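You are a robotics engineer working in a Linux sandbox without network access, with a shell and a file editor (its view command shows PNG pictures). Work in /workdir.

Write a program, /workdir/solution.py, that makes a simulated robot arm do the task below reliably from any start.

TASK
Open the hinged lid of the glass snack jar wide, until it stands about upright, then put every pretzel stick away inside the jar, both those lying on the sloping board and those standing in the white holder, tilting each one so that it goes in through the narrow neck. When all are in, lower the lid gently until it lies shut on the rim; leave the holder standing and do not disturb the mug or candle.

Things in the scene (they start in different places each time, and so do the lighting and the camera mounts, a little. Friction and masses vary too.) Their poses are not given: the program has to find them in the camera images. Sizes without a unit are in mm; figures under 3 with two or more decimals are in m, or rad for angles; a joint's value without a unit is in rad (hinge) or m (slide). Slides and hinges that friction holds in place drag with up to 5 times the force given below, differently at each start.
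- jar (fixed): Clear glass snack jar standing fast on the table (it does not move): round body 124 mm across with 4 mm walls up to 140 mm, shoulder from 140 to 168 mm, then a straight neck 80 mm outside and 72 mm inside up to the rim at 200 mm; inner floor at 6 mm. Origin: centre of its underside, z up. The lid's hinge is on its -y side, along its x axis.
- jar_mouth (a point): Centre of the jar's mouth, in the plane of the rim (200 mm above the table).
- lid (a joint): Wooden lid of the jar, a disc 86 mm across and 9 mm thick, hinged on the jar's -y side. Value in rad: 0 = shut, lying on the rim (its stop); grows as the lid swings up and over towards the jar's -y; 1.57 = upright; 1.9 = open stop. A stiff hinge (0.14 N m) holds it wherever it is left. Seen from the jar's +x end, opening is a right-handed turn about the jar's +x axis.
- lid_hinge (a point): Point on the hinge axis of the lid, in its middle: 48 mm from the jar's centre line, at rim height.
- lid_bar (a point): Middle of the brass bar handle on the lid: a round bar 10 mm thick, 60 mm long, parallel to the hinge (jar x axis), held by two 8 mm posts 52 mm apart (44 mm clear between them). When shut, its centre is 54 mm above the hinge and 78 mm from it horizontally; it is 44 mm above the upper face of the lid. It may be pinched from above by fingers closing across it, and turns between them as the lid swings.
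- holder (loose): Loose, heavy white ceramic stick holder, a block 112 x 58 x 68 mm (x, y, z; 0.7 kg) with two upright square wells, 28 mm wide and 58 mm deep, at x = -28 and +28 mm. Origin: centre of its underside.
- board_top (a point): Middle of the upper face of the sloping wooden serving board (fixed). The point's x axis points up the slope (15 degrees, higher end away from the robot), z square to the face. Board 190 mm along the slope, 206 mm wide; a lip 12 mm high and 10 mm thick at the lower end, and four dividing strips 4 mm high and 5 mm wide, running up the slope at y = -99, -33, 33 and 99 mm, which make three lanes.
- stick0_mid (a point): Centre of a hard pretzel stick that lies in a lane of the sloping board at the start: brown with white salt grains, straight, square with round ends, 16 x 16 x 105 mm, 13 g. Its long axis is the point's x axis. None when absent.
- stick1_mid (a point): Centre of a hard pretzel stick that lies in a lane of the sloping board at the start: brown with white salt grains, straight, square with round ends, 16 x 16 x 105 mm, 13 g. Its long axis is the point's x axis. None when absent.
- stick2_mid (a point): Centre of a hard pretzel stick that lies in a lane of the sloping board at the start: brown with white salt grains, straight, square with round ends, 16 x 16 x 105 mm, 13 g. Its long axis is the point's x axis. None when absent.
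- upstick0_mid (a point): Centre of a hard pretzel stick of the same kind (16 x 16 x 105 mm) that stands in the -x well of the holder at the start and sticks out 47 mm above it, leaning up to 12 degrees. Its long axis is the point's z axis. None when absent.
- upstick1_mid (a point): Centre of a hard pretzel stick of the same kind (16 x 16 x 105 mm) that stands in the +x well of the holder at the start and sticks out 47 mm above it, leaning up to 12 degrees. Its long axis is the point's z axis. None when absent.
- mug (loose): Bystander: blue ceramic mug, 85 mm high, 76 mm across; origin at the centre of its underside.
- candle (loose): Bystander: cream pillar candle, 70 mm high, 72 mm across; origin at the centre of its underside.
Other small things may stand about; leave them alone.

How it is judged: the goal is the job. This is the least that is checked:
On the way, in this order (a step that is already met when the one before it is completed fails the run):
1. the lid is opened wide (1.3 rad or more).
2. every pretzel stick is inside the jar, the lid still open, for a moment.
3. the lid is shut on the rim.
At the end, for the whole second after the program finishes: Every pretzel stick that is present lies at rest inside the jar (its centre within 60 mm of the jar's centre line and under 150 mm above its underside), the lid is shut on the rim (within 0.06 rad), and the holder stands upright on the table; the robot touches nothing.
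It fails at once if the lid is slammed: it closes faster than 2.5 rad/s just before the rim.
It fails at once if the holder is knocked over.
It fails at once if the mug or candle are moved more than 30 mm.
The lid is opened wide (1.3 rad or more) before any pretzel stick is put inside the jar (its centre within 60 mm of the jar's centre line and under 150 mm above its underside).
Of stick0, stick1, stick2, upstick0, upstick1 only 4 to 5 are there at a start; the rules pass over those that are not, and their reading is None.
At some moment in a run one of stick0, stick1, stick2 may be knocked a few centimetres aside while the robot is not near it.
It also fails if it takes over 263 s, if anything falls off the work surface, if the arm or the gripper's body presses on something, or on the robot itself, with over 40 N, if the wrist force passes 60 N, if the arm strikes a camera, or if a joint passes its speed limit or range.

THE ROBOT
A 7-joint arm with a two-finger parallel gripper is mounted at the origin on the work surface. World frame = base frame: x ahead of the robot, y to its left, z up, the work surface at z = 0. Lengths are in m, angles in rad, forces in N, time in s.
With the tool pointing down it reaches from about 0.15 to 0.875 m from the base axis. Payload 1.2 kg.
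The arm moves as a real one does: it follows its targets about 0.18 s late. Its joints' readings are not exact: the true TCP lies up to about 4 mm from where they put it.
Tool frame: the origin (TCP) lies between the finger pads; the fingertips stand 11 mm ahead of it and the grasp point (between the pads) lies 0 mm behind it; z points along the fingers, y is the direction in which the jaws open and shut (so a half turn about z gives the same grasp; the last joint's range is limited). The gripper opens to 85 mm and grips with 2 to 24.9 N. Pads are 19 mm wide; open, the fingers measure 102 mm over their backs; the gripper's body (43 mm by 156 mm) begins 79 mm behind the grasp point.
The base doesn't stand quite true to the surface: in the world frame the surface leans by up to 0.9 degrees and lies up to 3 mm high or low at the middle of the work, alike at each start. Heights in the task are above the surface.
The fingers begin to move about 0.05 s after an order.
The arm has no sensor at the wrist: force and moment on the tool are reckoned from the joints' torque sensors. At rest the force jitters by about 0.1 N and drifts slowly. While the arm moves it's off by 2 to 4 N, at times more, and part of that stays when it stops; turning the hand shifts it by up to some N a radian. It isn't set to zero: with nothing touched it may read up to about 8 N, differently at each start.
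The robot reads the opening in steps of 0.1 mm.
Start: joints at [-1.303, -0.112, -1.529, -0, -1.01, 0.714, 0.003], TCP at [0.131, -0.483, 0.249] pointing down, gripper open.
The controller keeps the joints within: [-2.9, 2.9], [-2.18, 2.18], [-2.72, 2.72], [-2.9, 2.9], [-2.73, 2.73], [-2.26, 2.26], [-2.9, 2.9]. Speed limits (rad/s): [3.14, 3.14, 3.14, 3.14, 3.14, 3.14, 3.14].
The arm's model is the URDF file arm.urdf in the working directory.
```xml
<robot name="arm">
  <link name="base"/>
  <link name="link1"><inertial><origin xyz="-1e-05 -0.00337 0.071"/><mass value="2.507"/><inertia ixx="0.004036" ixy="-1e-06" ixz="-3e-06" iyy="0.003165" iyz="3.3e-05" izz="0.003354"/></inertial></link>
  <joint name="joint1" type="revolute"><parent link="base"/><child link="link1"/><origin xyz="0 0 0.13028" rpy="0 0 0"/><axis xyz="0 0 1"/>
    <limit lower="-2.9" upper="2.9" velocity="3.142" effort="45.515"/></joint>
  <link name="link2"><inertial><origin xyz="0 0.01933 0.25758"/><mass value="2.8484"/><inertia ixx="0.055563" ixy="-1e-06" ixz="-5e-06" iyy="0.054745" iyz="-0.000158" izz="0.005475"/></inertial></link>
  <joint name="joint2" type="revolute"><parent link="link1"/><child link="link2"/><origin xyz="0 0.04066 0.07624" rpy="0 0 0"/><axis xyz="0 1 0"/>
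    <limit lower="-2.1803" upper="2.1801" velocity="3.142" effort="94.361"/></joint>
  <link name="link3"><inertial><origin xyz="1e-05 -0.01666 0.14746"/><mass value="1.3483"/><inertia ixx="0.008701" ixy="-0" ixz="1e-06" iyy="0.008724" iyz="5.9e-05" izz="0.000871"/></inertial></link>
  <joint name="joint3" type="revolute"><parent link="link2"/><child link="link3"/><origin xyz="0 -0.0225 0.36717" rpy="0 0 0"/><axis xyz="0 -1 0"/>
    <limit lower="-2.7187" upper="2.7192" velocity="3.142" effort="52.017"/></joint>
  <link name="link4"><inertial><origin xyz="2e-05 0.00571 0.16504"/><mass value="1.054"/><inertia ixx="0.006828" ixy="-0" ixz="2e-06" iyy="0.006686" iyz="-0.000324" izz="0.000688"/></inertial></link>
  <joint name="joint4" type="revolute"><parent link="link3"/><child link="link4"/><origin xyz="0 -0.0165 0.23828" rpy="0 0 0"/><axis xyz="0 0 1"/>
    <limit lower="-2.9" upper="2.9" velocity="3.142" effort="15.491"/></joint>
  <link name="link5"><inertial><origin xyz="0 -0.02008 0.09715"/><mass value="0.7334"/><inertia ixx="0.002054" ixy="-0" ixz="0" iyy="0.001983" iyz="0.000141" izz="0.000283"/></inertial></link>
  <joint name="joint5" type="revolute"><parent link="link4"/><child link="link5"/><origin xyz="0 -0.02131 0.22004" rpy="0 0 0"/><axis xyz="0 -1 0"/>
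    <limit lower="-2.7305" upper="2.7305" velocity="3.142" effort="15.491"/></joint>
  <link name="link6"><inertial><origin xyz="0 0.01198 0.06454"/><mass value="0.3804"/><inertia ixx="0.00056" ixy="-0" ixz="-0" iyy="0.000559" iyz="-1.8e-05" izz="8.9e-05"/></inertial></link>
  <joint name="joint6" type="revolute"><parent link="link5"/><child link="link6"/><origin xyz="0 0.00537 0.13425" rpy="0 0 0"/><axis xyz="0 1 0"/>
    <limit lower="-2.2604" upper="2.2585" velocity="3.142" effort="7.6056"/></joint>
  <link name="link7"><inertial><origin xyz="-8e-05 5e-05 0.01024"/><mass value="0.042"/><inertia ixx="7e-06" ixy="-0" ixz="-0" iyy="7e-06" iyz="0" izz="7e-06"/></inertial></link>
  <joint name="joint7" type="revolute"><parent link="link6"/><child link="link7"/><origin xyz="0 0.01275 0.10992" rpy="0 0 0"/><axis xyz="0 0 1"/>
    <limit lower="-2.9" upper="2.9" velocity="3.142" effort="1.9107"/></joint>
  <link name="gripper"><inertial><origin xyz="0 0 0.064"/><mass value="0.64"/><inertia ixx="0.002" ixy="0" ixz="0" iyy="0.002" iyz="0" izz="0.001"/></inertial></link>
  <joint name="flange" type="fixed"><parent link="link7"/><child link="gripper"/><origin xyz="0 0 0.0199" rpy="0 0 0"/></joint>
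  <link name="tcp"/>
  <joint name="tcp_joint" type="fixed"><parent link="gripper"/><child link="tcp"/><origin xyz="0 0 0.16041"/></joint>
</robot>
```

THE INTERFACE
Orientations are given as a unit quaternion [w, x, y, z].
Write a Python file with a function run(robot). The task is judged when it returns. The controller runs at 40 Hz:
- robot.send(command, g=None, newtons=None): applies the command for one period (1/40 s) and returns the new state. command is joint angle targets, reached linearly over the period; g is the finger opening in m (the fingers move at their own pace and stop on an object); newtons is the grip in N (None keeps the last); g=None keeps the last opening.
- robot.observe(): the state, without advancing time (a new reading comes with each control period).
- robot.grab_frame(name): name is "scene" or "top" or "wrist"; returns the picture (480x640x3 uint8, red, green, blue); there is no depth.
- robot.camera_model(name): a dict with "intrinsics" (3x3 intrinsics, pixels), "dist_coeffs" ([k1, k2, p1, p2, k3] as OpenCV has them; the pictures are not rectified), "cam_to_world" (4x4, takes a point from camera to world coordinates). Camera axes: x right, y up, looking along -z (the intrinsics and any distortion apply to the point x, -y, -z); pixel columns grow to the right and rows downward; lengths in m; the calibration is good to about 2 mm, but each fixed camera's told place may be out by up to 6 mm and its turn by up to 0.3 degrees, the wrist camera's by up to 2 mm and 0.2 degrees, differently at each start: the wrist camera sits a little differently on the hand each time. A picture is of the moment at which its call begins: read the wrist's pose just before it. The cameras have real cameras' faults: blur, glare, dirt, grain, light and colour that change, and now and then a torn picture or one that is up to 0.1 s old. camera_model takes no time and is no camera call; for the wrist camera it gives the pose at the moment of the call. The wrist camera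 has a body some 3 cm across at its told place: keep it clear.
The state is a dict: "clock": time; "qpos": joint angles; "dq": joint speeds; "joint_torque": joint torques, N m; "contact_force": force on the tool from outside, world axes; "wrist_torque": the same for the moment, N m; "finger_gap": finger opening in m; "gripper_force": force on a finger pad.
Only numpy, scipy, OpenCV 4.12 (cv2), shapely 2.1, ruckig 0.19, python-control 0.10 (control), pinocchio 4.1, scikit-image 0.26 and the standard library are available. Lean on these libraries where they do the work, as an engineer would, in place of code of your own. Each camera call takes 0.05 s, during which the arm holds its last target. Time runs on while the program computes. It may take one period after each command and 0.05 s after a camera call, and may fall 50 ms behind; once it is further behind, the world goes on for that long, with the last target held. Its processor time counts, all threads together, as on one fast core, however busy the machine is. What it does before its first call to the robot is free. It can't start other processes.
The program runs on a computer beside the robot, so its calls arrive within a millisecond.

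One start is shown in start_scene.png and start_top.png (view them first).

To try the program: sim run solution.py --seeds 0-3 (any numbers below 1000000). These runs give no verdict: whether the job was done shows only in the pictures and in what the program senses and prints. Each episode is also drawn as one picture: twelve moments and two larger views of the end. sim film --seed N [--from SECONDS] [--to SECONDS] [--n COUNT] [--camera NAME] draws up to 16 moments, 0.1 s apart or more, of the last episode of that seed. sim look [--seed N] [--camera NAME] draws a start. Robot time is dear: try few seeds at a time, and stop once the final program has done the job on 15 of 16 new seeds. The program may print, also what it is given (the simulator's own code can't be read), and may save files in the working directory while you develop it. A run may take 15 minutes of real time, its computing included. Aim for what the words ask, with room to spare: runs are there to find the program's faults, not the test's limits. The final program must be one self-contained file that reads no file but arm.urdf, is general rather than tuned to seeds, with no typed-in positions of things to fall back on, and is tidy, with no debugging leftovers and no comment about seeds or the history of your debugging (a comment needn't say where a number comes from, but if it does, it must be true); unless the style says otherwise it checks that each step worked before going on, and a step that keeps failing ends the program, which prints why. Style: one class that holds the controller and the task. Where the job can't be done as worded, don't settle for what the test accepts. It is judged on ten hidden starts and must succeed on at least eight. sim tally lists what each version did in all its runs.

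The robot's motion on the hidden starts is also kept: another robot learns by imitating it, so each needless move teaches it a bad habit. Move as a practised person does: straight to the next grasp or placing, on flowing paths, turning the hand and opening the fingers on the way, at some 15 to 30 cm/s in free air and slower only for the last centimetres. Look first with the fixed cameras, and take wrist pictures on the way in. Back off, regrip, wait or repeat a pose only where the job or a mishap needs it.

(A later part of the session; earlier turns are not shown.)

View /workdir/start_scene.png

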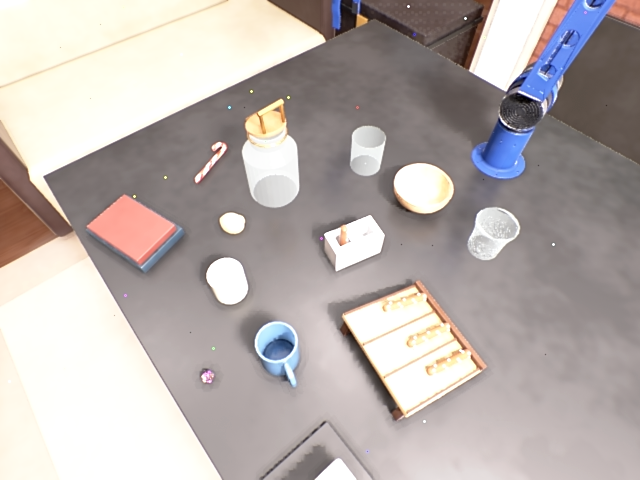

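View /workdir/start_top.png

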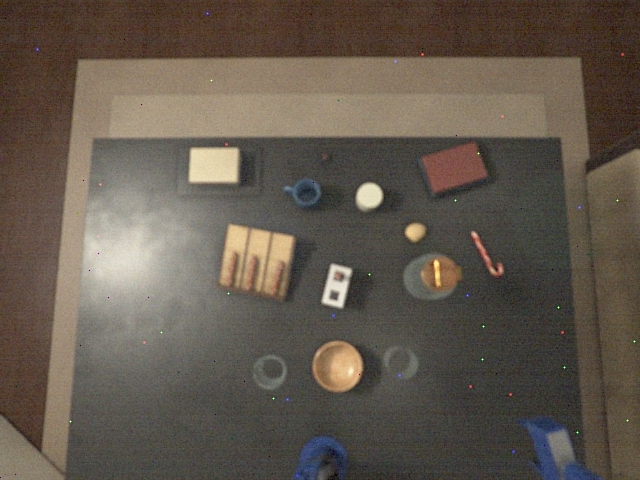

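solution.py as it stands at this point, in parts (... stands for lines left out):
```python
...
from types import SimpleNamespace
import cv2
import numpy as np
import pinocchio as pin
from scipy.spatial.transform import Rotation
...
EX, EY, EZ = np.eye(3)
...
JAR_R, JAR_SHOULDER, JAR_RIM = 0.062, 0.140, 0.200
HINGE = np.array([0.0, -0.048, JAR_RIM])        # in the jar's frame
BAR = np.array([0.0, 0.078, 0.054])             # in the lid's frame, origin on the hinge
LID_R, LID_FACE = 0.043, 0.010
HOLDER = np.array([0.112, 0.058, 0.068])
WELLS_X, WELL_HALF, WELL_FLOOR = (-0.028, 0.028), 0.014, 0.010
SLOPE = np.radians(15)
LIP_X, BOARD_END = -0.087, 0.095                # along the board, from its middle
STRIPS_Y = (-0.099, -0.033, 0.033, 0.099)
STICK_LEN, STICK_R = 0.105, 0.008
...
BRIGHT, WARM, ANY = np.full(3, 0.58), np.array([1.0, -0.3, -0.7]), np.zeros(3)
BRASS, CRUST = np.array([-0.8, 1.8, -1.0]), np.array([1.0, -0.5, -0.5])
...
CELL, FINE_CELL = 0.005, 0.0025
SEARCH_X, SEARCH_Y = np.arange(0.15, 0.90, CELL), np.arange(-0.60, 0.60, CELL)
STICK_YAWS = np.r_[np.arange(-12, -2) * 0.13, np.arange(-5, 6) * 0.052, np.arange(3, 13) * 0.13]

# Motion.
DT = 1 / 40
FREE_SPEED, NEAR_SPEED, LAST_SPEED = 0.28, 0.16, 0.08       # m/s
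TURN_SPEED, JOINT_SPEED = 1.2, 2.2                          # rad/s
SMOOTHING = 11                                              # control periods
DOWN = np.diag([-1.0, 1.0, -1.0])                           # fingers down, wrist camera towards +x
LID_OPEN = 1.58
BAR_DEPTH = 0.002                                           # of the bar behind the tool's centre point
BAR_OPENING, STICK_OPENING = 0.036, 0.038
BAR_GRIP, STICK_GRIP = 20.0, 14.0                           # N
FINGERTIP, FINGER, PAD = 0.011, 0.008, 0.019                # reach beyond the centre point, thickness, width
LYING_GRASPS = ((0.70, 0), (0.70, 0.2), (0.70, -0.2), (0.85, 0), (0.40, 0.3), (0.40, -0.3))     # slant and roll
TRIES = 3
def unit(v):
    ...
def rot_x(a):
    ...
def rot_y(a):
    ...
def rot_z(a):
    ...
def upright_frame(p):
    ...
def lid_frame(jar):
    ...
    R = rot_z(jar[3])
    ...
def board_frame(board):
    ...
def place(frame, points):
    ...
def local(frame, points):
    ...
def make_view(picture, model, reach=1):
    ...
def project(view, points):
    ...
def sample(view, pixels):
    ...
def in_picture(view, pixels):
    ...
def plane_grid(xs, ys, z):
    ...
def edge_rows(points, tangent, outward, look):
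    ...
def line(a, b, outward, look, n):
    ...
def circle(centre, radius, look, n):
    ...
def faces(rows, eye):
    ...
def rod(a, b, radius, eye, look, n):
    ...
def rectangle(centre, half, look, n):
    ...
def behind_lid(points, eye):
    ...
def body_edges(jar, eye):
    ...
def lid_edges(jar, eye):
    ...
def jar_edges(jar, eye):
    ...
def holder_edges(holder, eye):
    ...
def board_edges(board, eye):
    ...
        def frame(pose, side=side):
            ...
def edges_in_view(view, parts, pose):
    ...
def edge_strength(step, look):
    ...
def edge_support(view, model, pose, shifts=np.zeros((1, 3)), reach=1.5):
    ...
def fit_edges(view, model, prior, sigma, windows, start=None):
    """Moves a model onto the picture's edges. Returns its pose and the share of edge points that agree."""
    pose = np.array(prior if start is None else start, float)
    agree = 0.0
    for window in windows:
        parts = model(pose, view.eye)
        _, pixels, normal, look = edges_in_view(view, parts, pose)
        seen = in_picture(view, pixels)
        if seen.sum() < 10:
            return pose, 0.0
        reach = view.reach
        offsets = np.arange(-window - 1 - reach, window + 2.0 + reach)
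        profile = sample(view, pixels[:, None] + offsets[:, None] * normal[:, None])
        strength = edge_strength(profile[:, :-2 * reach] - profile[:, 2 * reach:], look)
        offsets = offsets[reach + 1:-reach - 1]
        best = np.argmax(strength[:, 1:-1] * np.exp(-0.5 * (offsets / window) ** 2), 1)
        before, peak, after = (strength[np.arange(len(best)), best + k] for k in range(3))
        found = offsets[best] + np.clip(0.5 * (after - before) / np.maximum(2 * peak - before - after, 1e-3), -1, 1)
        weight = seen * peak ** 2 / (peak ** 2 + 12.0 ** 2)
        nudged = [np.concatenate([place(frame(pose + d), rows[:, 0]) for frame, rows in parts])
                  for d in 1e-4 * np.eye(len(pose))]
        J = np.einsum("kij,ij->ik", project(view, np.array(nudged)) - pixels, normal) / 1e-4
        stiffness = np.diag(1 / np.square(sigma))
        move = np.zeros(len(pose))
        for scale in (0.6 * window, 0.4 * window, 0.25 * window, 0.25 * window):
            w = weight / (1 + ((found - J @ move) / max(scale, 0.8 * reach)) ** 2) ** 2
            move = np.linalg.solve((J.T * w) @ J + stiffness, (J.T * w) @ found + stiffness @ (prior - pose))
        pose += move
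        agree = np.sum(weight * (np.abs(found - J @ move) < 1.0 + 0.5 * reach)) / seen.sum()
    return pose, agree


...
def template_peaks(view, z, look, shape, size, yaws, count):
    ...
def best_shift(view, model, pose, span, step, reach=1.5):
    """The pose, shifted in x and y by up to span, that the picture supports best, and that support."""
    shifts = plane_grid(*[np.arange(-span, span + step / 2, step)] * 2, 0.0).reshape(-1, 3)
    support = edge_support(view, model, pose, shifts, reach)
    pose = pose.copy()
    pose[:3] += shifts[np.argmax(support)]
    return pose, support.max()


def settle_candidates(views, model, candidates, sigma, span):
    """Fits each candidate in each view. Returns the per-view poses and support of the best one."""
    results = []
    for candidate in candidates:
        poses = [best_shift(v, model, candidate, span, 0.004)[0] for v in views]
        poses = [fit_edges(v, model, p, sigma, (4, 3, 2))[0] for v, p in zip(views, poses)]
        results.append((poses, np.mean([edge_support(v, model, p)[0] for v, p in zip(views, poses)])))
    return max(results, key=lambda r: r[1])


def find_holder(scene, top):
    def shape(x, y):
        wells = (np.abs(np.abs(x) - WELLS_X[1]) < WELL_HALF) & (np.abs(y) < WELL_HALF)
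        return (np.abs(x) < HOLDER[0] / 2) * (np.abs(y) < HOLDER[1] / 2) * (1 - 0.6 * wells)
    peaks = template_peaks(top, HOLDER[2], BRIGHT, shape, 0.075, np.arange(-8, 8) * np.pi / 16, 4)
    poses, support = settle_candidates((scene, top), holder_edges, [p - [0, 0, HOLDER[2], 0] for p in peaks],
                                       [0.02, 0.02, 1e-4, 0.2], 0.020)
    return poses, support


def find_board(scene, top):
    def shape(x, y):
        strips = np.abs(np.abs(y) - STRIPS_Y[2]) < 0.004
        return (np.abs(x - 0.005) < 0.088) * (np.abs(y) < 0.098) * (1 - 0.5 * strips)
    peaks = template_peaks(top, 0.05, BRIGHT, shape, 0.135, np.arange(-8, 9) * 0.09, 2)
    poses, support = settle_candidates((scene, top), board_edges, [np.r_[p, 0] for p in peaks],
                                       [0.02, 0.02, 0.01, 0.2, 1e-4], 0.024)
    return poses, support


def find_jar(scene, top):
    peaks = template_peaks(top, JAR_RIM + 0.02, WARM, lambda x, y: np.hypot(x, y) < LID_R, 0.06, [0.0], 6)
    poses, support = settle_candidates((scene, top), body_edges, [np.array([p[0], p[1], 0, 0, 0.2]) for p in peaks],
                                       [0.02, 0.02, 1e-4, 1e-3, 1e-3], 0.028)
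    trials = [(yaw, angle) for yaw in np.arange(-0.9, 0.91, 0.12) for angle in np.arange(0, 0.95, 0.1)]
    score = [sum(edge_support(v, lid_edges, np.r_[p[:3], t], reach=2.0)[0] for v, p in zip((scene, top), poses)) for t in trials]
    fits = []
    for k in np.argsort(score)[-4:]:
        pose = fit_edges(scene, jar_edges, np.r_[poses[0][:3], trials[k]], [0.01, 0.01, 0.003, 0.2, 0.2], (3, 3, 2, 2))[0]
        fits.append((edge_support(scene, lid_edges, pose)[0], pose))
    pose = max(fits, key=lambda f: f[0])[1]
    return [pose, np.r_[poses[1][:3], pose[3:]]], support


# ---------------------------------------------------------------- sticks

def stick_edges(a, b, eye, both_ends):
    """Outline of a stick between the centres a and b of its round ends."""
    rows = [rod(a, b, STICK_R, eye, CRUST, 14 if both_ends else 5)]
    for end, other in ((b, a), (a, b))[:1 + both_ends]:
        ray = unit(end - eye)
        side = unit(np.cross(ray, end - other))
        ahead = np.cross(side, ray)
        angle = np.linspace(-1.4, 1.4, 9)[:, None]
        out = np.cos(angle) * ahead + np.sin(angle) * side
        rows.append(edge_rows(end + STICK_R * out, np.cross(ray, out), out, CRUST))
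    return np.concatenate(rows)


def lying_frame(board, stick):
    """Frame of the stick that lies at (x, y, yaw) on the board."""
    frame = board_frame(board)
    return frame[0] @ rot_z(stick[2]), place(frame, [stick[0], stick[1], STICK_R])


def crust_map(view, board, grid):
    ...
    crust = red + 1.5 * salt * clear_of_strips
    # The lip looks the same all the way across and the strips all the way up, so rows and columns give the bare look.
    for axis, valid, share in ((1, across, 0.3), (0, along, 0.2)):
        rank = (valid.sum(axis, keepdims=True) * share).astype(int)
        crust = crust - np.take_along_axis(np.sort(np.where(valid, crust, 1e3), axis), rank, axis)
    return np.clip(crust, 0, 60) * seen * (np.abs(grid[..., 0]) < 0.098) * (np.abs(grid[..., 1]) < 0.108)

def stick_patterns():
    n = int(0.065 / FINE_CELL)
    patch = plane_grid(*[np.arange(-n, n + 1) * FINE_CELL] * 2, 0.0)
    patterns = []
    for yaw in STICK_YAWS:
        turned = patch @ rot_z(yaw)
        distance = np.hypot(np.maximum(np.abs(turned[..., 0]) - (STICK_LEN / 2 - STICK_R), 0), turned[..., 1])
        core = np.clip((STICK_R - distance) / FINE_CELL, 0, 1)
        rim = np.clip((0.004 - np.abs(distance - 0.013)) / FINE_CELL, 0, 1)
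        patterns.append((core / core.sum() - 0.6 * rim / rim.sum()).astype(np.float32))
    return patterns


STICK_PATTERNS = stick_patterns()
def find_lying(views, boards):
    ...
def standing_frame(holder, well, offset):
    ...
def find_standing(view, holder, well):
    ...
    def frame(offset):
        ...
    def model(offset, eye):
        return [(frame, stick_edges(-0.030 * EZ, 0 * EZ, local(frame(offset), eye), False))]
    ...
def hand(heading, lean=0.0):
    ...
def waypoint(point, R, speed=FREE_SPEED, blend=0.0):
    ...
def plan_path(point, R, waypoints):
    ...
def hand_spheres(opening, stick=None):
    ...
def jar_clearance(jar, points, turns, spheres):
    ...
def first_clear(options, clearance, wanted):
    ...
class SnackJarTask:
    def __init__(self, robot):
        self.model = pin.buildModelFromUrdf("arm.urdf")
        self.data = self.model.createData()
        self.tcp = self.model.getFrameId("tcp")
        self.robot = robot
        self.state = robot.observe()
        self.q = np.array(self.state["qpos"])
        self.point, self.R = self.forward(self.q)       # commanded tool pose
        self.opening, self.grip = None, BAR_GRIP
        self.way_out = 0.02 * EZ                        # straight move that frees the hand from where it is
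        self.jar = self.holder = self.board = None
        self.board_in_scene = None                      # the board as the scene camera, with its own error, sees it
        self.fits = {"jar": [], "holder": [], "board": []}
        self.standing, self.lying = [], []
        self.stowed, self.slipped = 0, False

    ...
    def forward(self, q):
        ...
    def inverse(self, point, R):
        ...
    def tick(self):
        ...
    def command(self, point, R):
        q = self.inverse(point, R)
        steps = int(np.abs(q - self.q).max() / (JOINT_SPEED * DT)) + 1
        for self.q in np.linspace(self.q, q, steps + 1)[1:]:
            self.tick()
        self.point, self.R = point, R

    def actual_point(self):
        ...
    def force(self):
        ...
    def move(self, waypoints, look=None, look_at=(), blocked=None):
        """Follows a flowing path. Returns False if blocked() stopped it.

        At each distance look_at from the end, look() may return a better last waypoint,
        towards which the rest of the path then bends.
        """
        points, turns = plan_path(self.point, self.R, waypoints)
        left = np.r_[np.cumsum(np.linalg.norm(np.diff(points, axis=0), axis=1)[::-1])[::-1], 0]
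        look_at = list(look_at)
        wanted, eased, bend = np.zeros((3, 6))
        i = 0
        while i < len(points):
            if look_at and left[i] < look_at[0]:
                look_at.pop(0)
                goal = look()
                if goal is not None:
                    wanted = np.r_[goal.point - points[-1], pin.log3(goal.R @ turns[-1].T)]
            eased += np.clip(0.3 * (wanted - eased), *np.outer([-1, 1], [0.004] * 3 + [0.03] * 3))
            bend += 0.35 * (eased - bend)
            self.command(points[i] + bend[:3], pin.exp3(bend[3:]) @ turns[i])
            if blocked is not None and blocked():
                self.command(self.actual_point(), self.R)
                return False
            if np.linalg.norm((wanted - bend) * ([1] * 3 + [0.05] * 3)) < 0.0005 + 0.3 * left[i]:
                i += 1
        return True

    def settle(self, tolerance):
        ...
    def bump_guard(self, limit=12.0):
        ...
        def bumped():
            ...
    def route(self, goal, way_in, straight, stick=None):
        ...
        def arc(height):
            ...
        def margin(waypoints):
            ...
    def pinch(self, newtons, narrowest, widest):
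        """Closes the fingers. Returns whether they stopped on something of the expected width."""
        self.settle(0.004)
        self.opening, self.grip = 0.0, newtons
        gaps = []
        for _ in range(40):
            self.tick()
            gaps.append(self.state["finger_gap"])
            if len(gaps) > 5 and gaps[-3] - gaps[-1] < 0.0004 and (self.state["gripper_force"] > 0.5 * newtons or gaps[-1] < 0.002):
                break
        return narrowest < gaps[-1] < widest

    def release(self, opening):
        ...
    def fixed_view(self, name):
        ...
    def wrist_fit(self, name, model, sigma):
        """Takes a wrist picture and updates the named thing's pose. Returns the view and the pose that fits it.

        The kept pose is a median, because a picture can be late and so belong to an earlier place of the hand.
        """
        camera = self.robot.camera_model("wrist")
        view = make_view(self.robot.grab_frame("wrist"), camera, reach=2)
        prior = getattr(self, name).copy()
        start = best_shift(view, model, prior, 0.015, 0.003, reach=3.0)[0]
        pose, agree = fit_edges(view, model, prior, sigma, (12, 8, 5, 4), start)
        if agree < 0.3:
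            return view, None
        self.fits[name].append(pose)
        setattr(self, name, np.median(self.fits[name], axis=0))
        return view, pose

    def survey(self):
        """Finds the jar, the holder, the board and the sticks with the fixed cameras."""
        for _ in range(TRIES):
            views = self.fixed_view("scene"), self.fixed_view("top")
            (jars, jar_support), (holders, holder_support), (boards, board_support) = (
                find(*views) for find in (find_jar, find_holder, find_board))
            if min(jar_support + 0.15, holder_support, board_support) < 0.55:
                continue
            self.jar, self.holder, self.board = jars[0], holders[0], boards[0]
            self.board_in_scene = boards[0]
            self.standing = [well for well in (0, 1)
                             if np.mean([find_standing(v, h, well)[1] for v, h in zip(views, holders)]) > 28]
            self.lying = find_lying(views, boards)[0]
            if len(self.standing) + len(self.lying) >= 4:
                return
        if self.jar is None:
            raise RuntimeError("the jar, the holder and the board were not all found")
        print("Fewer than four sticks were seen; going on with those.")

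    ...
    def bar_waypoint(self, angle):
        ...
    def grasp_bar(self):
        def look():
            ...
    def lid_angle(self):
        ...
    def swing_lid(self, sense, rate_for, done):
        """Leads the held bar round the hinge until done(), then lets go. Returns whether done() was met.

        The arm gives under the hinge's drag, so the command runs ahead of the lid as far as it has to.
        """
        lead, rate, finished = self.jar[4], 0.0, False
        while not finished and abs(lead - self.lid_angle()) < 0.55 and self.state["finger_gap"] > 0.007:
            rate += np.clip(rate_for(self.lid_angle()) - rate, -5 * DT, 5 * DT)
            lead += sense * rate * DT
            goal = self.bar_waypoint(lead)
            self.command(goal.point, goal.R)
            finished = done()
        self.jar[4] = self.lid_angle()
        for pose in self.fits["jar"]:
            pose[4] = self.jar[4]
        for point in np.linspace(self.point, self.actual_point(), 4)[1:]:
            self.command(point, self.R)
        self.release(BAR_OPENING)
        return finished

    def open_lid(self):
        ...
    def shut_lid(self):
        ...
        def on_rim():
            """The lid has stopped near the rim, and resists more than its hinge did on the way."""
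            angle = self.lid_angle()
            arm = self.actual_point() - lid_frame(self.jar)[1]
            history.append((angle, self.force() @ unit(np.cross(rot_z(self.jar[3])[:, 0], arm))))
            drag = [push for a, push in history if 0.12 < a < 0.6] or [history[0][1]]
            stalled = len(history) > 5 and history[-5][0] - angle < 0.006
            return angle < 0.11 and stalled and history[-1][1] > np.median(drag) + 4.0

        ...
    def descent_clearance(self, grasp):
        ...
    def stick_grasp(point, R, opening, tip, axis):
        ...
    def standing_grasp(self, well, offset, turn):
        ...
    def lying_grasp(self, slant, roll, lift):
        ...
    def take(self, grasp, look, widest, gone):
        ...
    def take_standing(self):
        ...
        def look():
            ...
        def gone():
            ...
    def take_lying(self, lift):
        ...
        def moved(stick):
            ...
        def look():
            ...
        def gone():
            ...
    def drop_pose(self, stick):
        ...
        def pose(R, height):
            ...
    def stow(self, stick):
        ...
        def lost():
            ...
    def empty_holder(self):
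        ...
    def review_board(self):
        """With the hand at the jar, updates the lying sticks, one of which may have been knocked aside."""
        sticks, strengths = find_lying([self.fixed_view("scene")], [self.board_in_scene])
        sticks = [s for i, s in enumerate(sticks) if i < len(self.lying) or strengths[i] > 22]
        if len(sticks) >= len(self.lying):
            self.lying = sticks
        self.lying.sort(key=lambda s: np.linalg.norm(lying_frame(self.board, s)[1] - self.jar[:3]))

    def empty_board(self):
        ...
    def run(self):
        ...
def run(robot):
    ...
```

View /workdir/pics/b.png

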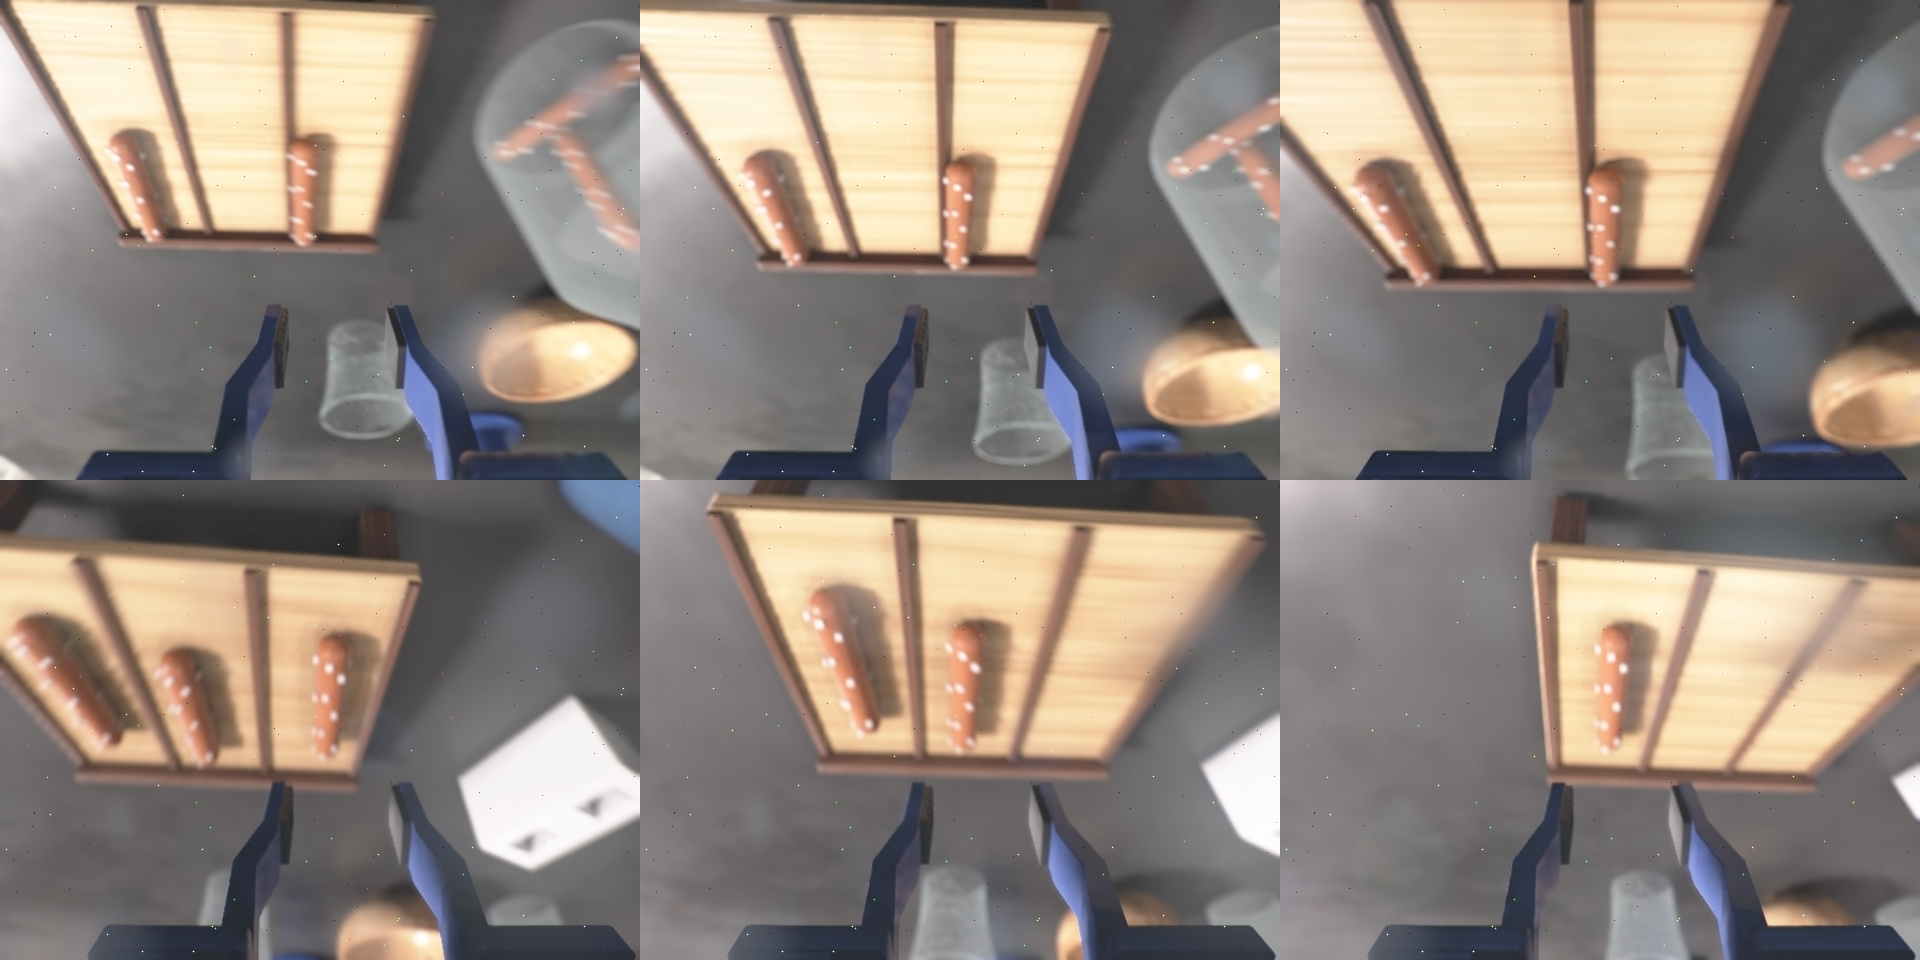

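```bash
cd /workdir; python - <<'E'
s=open('solution.py').read()
def rep(a,b,new):
    global s
    i=s.index(a);j=s.index(b,i);s=s[:i]+new+s[j:]
def sub(a,b):
    global s
    assert a in s,a
    s=s.replace(a,b)
rep("def stick_edges","def lying_frame",'''def stick_end_edges(eye):
    """Outline of a stick's round upper end and the shaft below it, in a frame at the end's centre."""
    ray = unit(-eye)
    side = unit(np.cross(ray, EZ))
    angle = np.linspace(-1.4, 1.4, 9)[:, None]
    out = np.cos(angle) * np.cross(side, ray) + np.sin(angle) * side
    return np.concatenate([rod(-0.030 * EZ, 0 * EZ, STICK_R, eye, CRUST, 5),
                           edge_rows(STICK_R * out, np.cross(ray, out), out, CRUST)])


''')
sub("stick_edges(-0.030 * EZ, 0 * EZ, local(frame(offset), eye), False)","stick_end_edges(local(frame(offset), eye))")
sub("that the picture supports best, and that support.","that the picture supports best.")
sub("    return pose, support.max()\n","    return pose\n")
sub("best_shift(v, model, candidate, span, 0.004)[0]","best_shift(v, model, candidate, span, 0.004)")
sub("0.003, reach=3.0)[0]","0.003, reach=3.0)")
sub("""    poses, support = settle_candidates((scene, top), holder_edges, [p - [0, 0, HOLDER[2], 0] for p in peaks],
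                                       [0.02, 0.02, 1e-4, 0.2], 0.020)
    return poses, support
""","""    return settle_candidates((scene, top), holder_edges, [p - [0, 0, HOLDER[2], 0] for p in peaks],
                             [0.02, 0.02, 1e-4, 0.2], 0.020)
""")
sub("""    poses, support = settle_candidates((scene, top), board_edges, [np.r_[p, 0] for p in peaks],
                                       [0.02, 0.02, 0.01, 0.2, 1e-4], 0.024)
    return poses, support
""","""    return settle_candidates((scene, top), board_edges, [np.r_[p, 0] for p in peaks],
                             [0.02, 0.02, 0.01, 0.2, 1e-4], 0.024)
""")
sub("def find_holder(scene, top):\n",'def find_holder(scene, top):\n    """The holder\'s pose (x, y, z, yaw) as each camera sees it, and the edges\' support."""\n')
sub("def find_board(scene, top):\n",'def find_board(scene, top):\n    """The board\'s pose as each camera sees it, and the edges\' support."""\n')
sub("def find_jar(scene, top):\n",'def find_jar(scene, top):\n    """The jar\'s pose (x, y, z, yaw, lid angle) as the scene camera sees it, and the edges\' support."""\n')
sub("    pose = max(fits, key=lambda f: f[0])[1]\n    return [pose, np.r_[poses[1][:3], pose[3:]]], support\n","    return max(fits, key=lambda f: f[0])[1], support\n")
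sub("""    score = [sum(edge_support(v, lid_edges, np.r_[p[:3], t], reach=2.0)[0] for v, p in zip((scene, top), poses)) for t in trials]""",
"""    score = [sum(edge_support(v, lid_edges, np.r_[p[:3], t], reach=2.0)[0] for v, p in zip((scene, top), poses))
             for t in trials]""")
sub("(jars, jar_support)","(jar, jar_support)");sub("jars[0]","jar")
sub("if min(jar_support + 0.15, holder_support, board_support) < 0.55:","if jar_support < 0.4 or min(holder_support, board_support) < 0.5:")
sub("< 0.108)\n\ndef stick_patterns():\n",'< 0.108)\n\n\ndef stick_patterns():\n    """Matched filters for a lying stick, one for each of STICK_YAWS."""\n')
sub("""        for self.q in np.linspace(self.q, q, steps + 1)[1:]:
""","""        for step in np.linspace(self.q, q, steps + 1)[1:]:
            self.q = step
""")
sub("""        lead, rate, finished = self.jar[4], 0.0, False
        while not finished and abs(lead - self.lid_angle()) < 0.55 and self.state["finger_gap"] > 0.007:
""","""        lead, rate, finished, unloaded = self.jar[4], 0.0, False, self.force()
        while not finished:
            stuck = abs(lead - self.lid_angle()) > 0.55 or np.linalg.norm(self.force() - unloaded) > 35
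            if stuck or self.state["finger_gap"] < 0.007:
                break
""")
sub("len(history) > 5 and history[-5][0]","len(history) > 6 and history[-7][0]")
sub("sticks = [s for i, s in enumerate(sticks) if i < len(self.lying) or strengths[i] > 22]","sticks = [s for s, strength in zip(sticks, strengths) if strength > 22]")
sub("""            if len(gaps) > 5 and gaps[-3] - gaps[-1] < 0.0004 and (self.state["gripper_force"] > 0.5 * newtons or gaps[-1] < 0.002):
""","""            stopped = len(gaps) > 5 and gaps[-3] - gaps[-1] < 0.0004
            if stopped and (self.state["gripper_force"] > 0.5 * newtons or gaps[-1] < 0.002):
""")
sub("""        self.standing, self.lying = [], []
""","""        self.standing, self.lying = [], []              # wells with a stick; stick poses on the board
""")
sub("""            eased += np.clip(0.3 * (wanted - eased), *np.outer([-1, 1], [0.004] * 3 + [0.03] * 3))
""","""            eased += np.clip(0.3 * (wanted - eased), -BEND_STEP, BEND_STEP)
""")
sub("""            if np.linalg.norm((wanted - bend) * (""","""            # Advance only while there is enough path left to finish the bend.
            if np.linalg.norm((wanted - bend) * (""")
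sub("DOWN = np.diag","BEND_STEP = np.repeat([0.004, 0.03], 3)                     # most a correction may add per period, m and rad\nDOWN = np.diag")
open('solution.py','w').write(s)
E
python -m pyflakes solution.py 2>/dev/null; awk 'length>125{print FILENAME": "FNR": "length}' solution.py; sed -n '/^def find_lying/,/^class/p;/def take_lying/,$p' solution.py; python dev/kin.py 2 2; sim run solution.py --seeds 100-107
```

```text
def find_lying(views, boards):
    """Poses (x, y, yaw) on the board of the sticks that lie on it, clearest first, and how clearly each shows."""
    xs, ys = np.arange(-60, 61) * FINE_CELL, np.arange(-66, 67) * FINE_CELL
    grid = plane_grid(xs, ys, STICK_R)
    crust = np.mean([crust_map(v, b, grid) for v, b in zip(views, boards)], 0).astype(np.float32)
    n = len(STICK_PATTERNS[0]) // 2
    score = np.array([cv2.matchTemplate(crust, pattern, cv2.TM_CCORR) for pattern in STICK_PATTERNS])
    sticks, strengths = [], []
    for _ in range(4):
        for _ in STICK_YAWS:
            k, i, j = np.unravel_index(np.argmax(score), score.shape)
            strength = np.sum(crust[i:i + 2 * n + 1, j:j + 2 * n + 1] * STICK_PATTERNS[k])
            if strength > 0.95 * score[k, i, j] or score[k, i, j] < 4:
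                break
            score[k] = cv2.matchTemplate(crust, STICK_PATTERNS[k], cv2.TM_CCORR)
        stick = np.array([xs[i + n], ys[j + n], STICK_YAWS[k]])
        turned = (grid - [stick[0], stick[1], 0]) @ rot_z(stick[2])
        crust[(np.abs(turned[..., 0]) < STICK_LEN / 2 + 0.012) & (np.abs(turned[..., 1]) < STICK_R + 0.003)] = 0
        # A fainter find right beside a stick is its shadow.
        needed = [(0.6 if np.hypot(*(stick - s)[:2]) < 0.032 else 0.25) * c for s, c in zip(sticks, strengths)]
        if strength > max(needed + [9]) and abs(stick[1]) < 0.094 and len(sticks) < 3:
            sticks.append(stick)
            strengths.append(strength)
    return sticks, strengths


def standing_frame(holder, well, offset):
    """Frame at the upper end of the stick in a well, z along it. The end lies offset (x, y) from the well's axis."""
    top = np.array([WELLS_X[well] + offset[0], offset[1], WELL_FLOOR + STICK_LEN - STICK_R])
    axis = unit(top - [WELLS_X[well], 0, (WELL_FLOOR + HOLDER[2]) / 2])
    frame = upright_frame(holder)
    return frame[0] @ rot_y(np.arcsin(axis[0])) @ rot_x(-np.arcsin(axis[1])), place(frame, top)


def find_standing(view, holder, well):
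    """Offset of the stick in a well, and how clearly its crust shows against the holder."""
    def frame(offset):
        return standing_frame(holder, well, offset)

    def model(offset, eye):
        return [(frame, stick_end_edges(local(frame(offset), eye)))]
    offsets = plane_grid(*[np.arange(-8, 9) * 0.002] * 2, 0.0).reshape(-1, 3)
    support = edge_support(view, model, np.zeros(2), offsets @ rot_z(holder[3]).T, 1.5 * view.reach)
    start = offsets[np.argmax(support), :2]
    offset = fit_edges(view, model, start, [0.004, 0.004], (4, 3))[0]
    shaft = place(frame(offset), np.linspace(-0.025, 0, 10)[:, None] * EZ)
    white = place(upright_frame(holder), rectangle(HOLDER[2] * EZ, HOLDER / 2 - 0.005, ANY, 4)[:, 0])
    shaft, white = (np.median(sample(view, project(view, p)[None]) @ CRUST) for p in (shaft, white))
    return offset, shaft - white

# ---------------------------------------------------------------- paths

def hand(heading, lean=0.0):
    """Tool orientation: camera towards the heading, fingers down and leaning that way by lean."""
    return rot_z(heading) @ rot_y(-lean) @ DOWN


def waypoint(point, R, speed=FREE_SPEED, blend=0.0):
    """A pose, the speed on the way to it, and how far from it the corner may be rounded off."""
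    return SimpleNamespace(point=np.asarray(point, float), R=R, speed=speed, blend=blend)


def plan_path(point, R, waypoints):
    """Positions and orientations, one per control period, of a flowing move through the waypoints."""
    points = np.array([point] + [w.point for w in waypoints])
    turns = Rotation.from_matrix([R] + [w.R for w in waypoints]).as_quat()
    for i in range(1, len(turns)):
        turns[i] *= np.copysign(1, turns[i] @ turns[i - 1])
    knots = np.c_[points, turns, [waypoints[0].speed] + [w.speed for w in waypoints]]
    lengths = np.linalg.norm(np.diff(points, axis=0), axis=1) + 1e-9
    u = np.linspace(0, 1, 12)[:, None]
    dense, leave = [], knots[0]
    for i, w in enumerate(waypoints, 1):
        enter = knots[i].copy()
        after = knots[i].copy()
        if i < len(waypoints):
            enter += (knots[i - 1] - knots[i]) * min(w.blend / lengths[i - 1], 0.5 if i > 1 else 1.0)
            after += (knots[i + 1] - knots[i]) * min(w.blend / lengths[i], 0.5 if i < len(waypoints) - 1 else 1.0)
            after[7] = knots[i + 1, 7]
        enter[7] = w.speed
        dense += [leave + u * (enter - leave), (1 - u) ** 2 * enter + 2 * u * (1 - u) * knots[i] + u ** 2 * after]
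        leave = after
    dense = np.concatenate(dense)
    dense[:, 3:7] = unit(dense[:, 3:7])
    step = np.diff(dense, axis=0)
    duration = np.maximum(np.linalg.norm(step[:, :3], axis=1) / dense[1:, 7],
                          2 * np.linalg.norm(step[:, 3:7], axis=1) / TURN_SPEED)
    times = np.r_[0, np.cumsum(duration + 1e-9)]
    ticks = np.arange(-SMOOTHING + 1, np.ceil(times[-1] / DT) + SMOOTHING) * DT
    window = np.hanning(SMOOTHING + 2)[1:-1]
    path = np.stack([np.convolve(np.interp(ticks, times, column), window / window.sum(), "valid")
                     for column in dense[:, :7].T], -1)[1:]
    return path[:, :3], Rotation.from_quat(path[:, 3:]).as_matrix()


def hand_spheres(opening, stick=None):
    """Centres (tool frame) and radii of spheres that outline the hand and the stick it carries."""
    half = opening / 2
    points = [(x, side * (half + back), z) for x in (-PAD / 2, PAD / 2) for side in (-1, 1)
              for back, z in ((FINGER, FINGERTIP), (0.010, -0.012), (0.018, -0.035), (0.020, -0.055), (0.037, -0.066))]
    points += [(x, y, z) for x in (-0.0215, 0.0215) for y in np.linspace(-0.078, 0.078, 7) for z in (-0.079, -0.105, -0.135)]
    points += [(0, y, z) for y in (-0.078, 0.078) for z in (-0.079, -0.105, -0.135)]
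    spheres = np.r_[np.c_[points, np.zeros(len(points))], [[-0.084, 0.006, -0.140, 0.022]]]
    if stick is not None:
        shaft = stick.tip - np.linspace(STICK_R, STICK_LEN - STICK_R, 7)[:, None] * stick.axis
        spheres = np.r_[spheres, np.c_[shaft, np.full(7, STICK_R)]]
    return spheres[:, :3], spheres[:, 3]


def jar_clearance(jar, points, turns, spheres):
    """For each tool pose, the least distance between the spheres and the jar's wall, lid and handle."""
    centres = np.einsum("pij,sj->psi", turns, spheres[0]) + points[:, None]
    p = local(upright_frame(jar), centres)
    r, z = np.hypot(p[..., 0], p[..., 1]), p[..., 2]
    wall = np.interp(z, [JAR_SHOULDER, 0.168], [JAR_R - 0.002, 0.039])
    glass = np.hypot(np.abs(r - wall), np.maximum(z - JAR_RIM, 0)) - 0.003
    p = local(lid_frame(jar), centres)
    disc = np.hypot(np.maximum(np.hypot(p[..., 0], p[..., 1] + HINGE[1]) - LID_R, 0),
                    np.maximum(np.abs(p[..., 2] - LID_FACE / 2) - LID_FACE / 2, 0))
    p[..., 0] = np.abs(p[..., 0])
    bar = np.linalg.norm(p - np.clip(p, BAR, BAR + 0.026 * EX), axis=-1) - 0.005
    posts = np.linalg.norm(p - np.clip(p, [0.026, BAR[1], LID_FACE], BAR + 0.026 * EX), axis=-1) - 0.004
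    return np.min(np.min([glass, disc, bar, posts], axis=0) - spheres[1], axis=1)


def first_clear(options, clearance, wanted):
    """The first option with the wanted clearance, or failing that the first with nearly the most."""
    tried = []
    for option in options:
        tried.append((clearance(option), option))
        if tried[-1][0] >= wanted:
            return option
    most = max(room for room, _ in tried)
    return next(option for room, option in tried if room > most - 0.002)


# ---------------------------------------------------------------- the robot and its task

class SnackJarTask:
    def take_lying(self, lift):
        """Goes for the first lying stick, correcting the list by what the wrist sees. Returns the grasp if it holds."""
        expected = self.lying[0]
        style = first_clear(LYING_GRASPS, lambda s: self.descent_clearance(self.lying_grasp(*s, lift)), 0.014)
        grasp = self.lying_grasp(*style, lift)
        sightings, misses, overlooked = [], [], []

        def moved(stick):
            """How far a stick lies from the expected one. Sliding along the slope counts half."""
            return np.hypot(0.5 * (stick[0] - expected[0]), stick[1] - expected[1])

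        def look():
            nonlocal grasp
            view, board = self.wrist_fit("board", board_edges, [0.01, 0.01, 0.01, 0.1, 0.001])
            if board is None:
                return None
            sticks, strengths = find_lying([view], [board])
            if len(sticks) > len(self.lying) and min(strengths) > 20:
                overlooked.append(sorted(sticks, key=moved)[1:])
            sticks.sort(key=moved)
            if sticks and moved(sticks[0]) < 0.045:
                sightings.append(sticks[0])
                self.lying[0] = np.median(sightings, axis=0)
            else:
                misses.append(sticks)
            grasp = self.lying_grasp(*style, lift)
            self.opening = grasp.opening
            return grasp

        def gone():
            return len(misses) > 1 and not sightings
        held = self.take(grasp, look, 0.020, gone)
        if gone():
            self.lying = misses[-1] or self.lying[1:]
        elif len(overlooked) > 1:
            self.lying[1:] = overlooked[0]
        return grasp if held else None

    def drop_pose(self, stick):
        """Hand pose that holds the stick a little tilted, with its lower half down the jar's neck."""
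        yaw = self.jar[3]
        slant = np.arctan2(stick.axis[0], stick.axis[2])
        if slant > 0.3:
            heading = min(np.arctan2(self.jar[1], self.jar[0]), yaw - 0.2)
            turns = [hand(heading - more, slant - 0.2) for more in (0, 0.2, 0.4, 0.6)]
        else:
            turns = [rot_z(yaw) @ rot_x(-tilt) @ rot_z(-yaw) @ self.R for tilt in (0.17, 0.25)]
        neck = self.jar[:3] + (JAR_RIM - 0.012) * EZ

        def pose(R, height):
            axis, tip = R @ stick.axis, R @ stick.tip
            beyond = (JAR_RIM + height + tip[2] + self.jar[2] - neck[2]) / axis[2]
            return waypoint(neck + beyond * axis - tip, R, 0.12)
        spheres = hand_spheres(STICK_OPENING, stick)
        return first_clear((pose(R, height) for height in (0.018, 0.028) for R in turns),
                           lambda w: jar_clearance(self.jar, w.point[None], w.R[None], spheres)[0], 0.014)

    def stow(self, stick):
        """Carries the grasped stick into the neck and lets it go. Returns False if it slipped out on the way."""
        def lost():
            return self.state["finger_gap"] < 0.008

        goal = self.drop_pose(stick)
        way_in = -goal.R @ stick.axis
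        for _ in range(TRIES):
            bumped = self.bump_guard()
            arrived = self.move(self.route(goal, way_in, 0.09, stick), blocked=lambda: bumped() or lost())
            self.way_out = 0.05 * way_in
            if lost():
                self.slipped = True
                return False
            if arrived:
                self.settle(0.006)
                self.release(STICK_OPENING)
                self.stowed += 1
                return True
        raise RuntimeError("the hand keeps meeting something on the way into the jar")

    def empty_holder(self):
        failures = 0
        while self.standing:
            stick = self.take_standing()
            if stick is not None and self.stow(stick):
                failures = 0
                self.standing.pop(0)
            else:
                failures += 1
                if failures > TRIES:
                    raise RuntimeError("a stick could not be taken from the holder")

    def review_board(self):
        """With the hand at the jar, updates the lying sticks, one of which may have been knocked aside."""
        sticks, strengths = find_lying([self.fixed_view("scene")], [self.board_in_scene])
        sticks = [s for s, strength in zip(sticks, strengths) if strength > 22]
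        if len(sticks) >= len(self.lying):
            self.lying = sticks
        self.lying.sort(key=lambda s: np.linalg.norm(lying_frame(self.board, s)[1] - self.jar[:3]))

    def empty_board(self):
        failures = 0
        self.review_board()
        while self.lying:
            # A failed pinch may have been too high for the stick, or low enough to catch a strip.
            stick = self.take_lying((0.0, -0.002, 0.002, 0.0)[failures])
            if stick is not None and self.stow(stick):
                failures = 0
                self.lying.pop(0)
                self.review_board()
            else:
                failures += 1
                if failures > TRIES:
                    raise RuntimeError("a stick could not be taken from the board")

    def run(self):
        self.survey()
        seen = len(self.standing) + len(self.lying)
        self.open_lid()
        self.empty_holder()
        self.empty_board()
        if self.stowed < (seen if self.slipped else min(seen, 4)):
            raise RuntimeError(f"only {self.stowed} of {seen} sticks are in the jar, and no more can be found")
        self.shut_lid()
        print(f"Done: {seen} sticks seen at the start, {self.stowed} put into the jar, lid shut.")


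def run(robot):
    try:
        SnackJarTask(robot).run()
    except RuntimeError as reason:
        print("Stopped:", reason)
0 clr [21 11 17 12 17 12 24 14 24 14 24 12] top [349 326 307 269 306 268 302 268 303 269 305 358] T 35.95 v 1.41 lim 0.75
1 clr [21 12 24 12 22 12 22 16 22 16 24 11] top [354 316 399 324 398 262 298 265 299 266 300 359] T 33.525 v 1.3 lim 0.54
seed 100: ran (37.46 s, 0.43 s of it while the program computed)
  peaks (forces smoothed over 0.04 s; joint_speed as a share of its limit): {'wrist_N': 15.45, 'joint_speed': 0.49}
  printed:
    Done: 4 sticks seen at the start, 4 put into the jar, lid shut.
seed 101: ran (45.39 s, 0.32 s of it while the program computed)
  peaks (forces smoothed over 0.04 s; joint_speed as a share of its limit): {'wrist_N': 14.74, 'joint_speed': 0.38}
  printed:
    Done: 5 sticks seen at the start, 5 put into the jar, lid shut.
seed 102: ran (37.3 s, 0.35 s of it while the program computed)
  peaks (forces smoothed over 0.04 s; joint_speed as a share of its limit): {'wrist_N': 22.18, 'joint_speed': 0.39}
  printed:
    Done: 4 sticks seen at the start, 4 put into the jar, lid shut.
seed 103: ran (45.65 s, 0.38 s of it while the program computed)
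  peaks (forces smoothed over 0.04 s; joint_speed as a share of its limit): {'wrist_N': 11.46, 'joint_speed': 0.6}
  printed:
    Done: 5 sticks seen at the start, 5 put into the jar, lid shut.
seed 104: ran (42.63 s, 0.28 s of it while the program computed)
  peaks (forces smoothed over 0.04 s; joint_speed as a share of its limit): {'wrist_N': 18.56, 'joint_speed': 0.4}
  printed:
    Done: 5 sticks seen at the start, 5 put into the jar, lid shut.
seed 105: ran (43.1 s, 0.4 s of it while the program computed)
  peaks (forces smoothed over 0.04 s; joint_speed as a share of its limit): {'wrist_N': 17.27, 'joint_speed': 0.38}
  printed:
    Done: 5 sticks seen at the start, 5 put into the jar, lid shut.
seed 106: ran (38.39 s, 0.37 s of it while the program computed)
  peaks (forces smoothed over 0.04 s; joint_speed as a share of its limit): {'wrist_N': 15.13, 'joint_speed': 0.42}
  printed:
    Done: 4 sticks seen at the start, 4 put into the jar, lid shut.
seed 107: ran (37.63 s, 0.51 s of it while the program computed)
  peaks (forces smoothed over 0.04 s; joint_speed as a share of its limit): {'wrist_N': 14.43, 'joint_speed': 0.4}
  printed:
    Done: 4 sticks seen at the start, 4 put into the jar, lid shut.
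seed 100 drawn, picture: /workdir/pics/film_80_100.png
seed 101 drawn, picture: /workdir/pics/film_80_101.png
seed 102 drawn, picture: /workdir/pics/film_80_102.png
seed 103 drawn, picture: /workdir/pics/film_80_103.png
seed 104 drawn, picture: /workdir/pics/film_80_104.png
seed 105 drawn, picture: /workdir/pics/film_80_105.png
seed 106 drawn, picture: /workdir/pics/film_80_106.png
seed 107 drawn, picture: /workdir/pics/film_80_107.png
8 run
```

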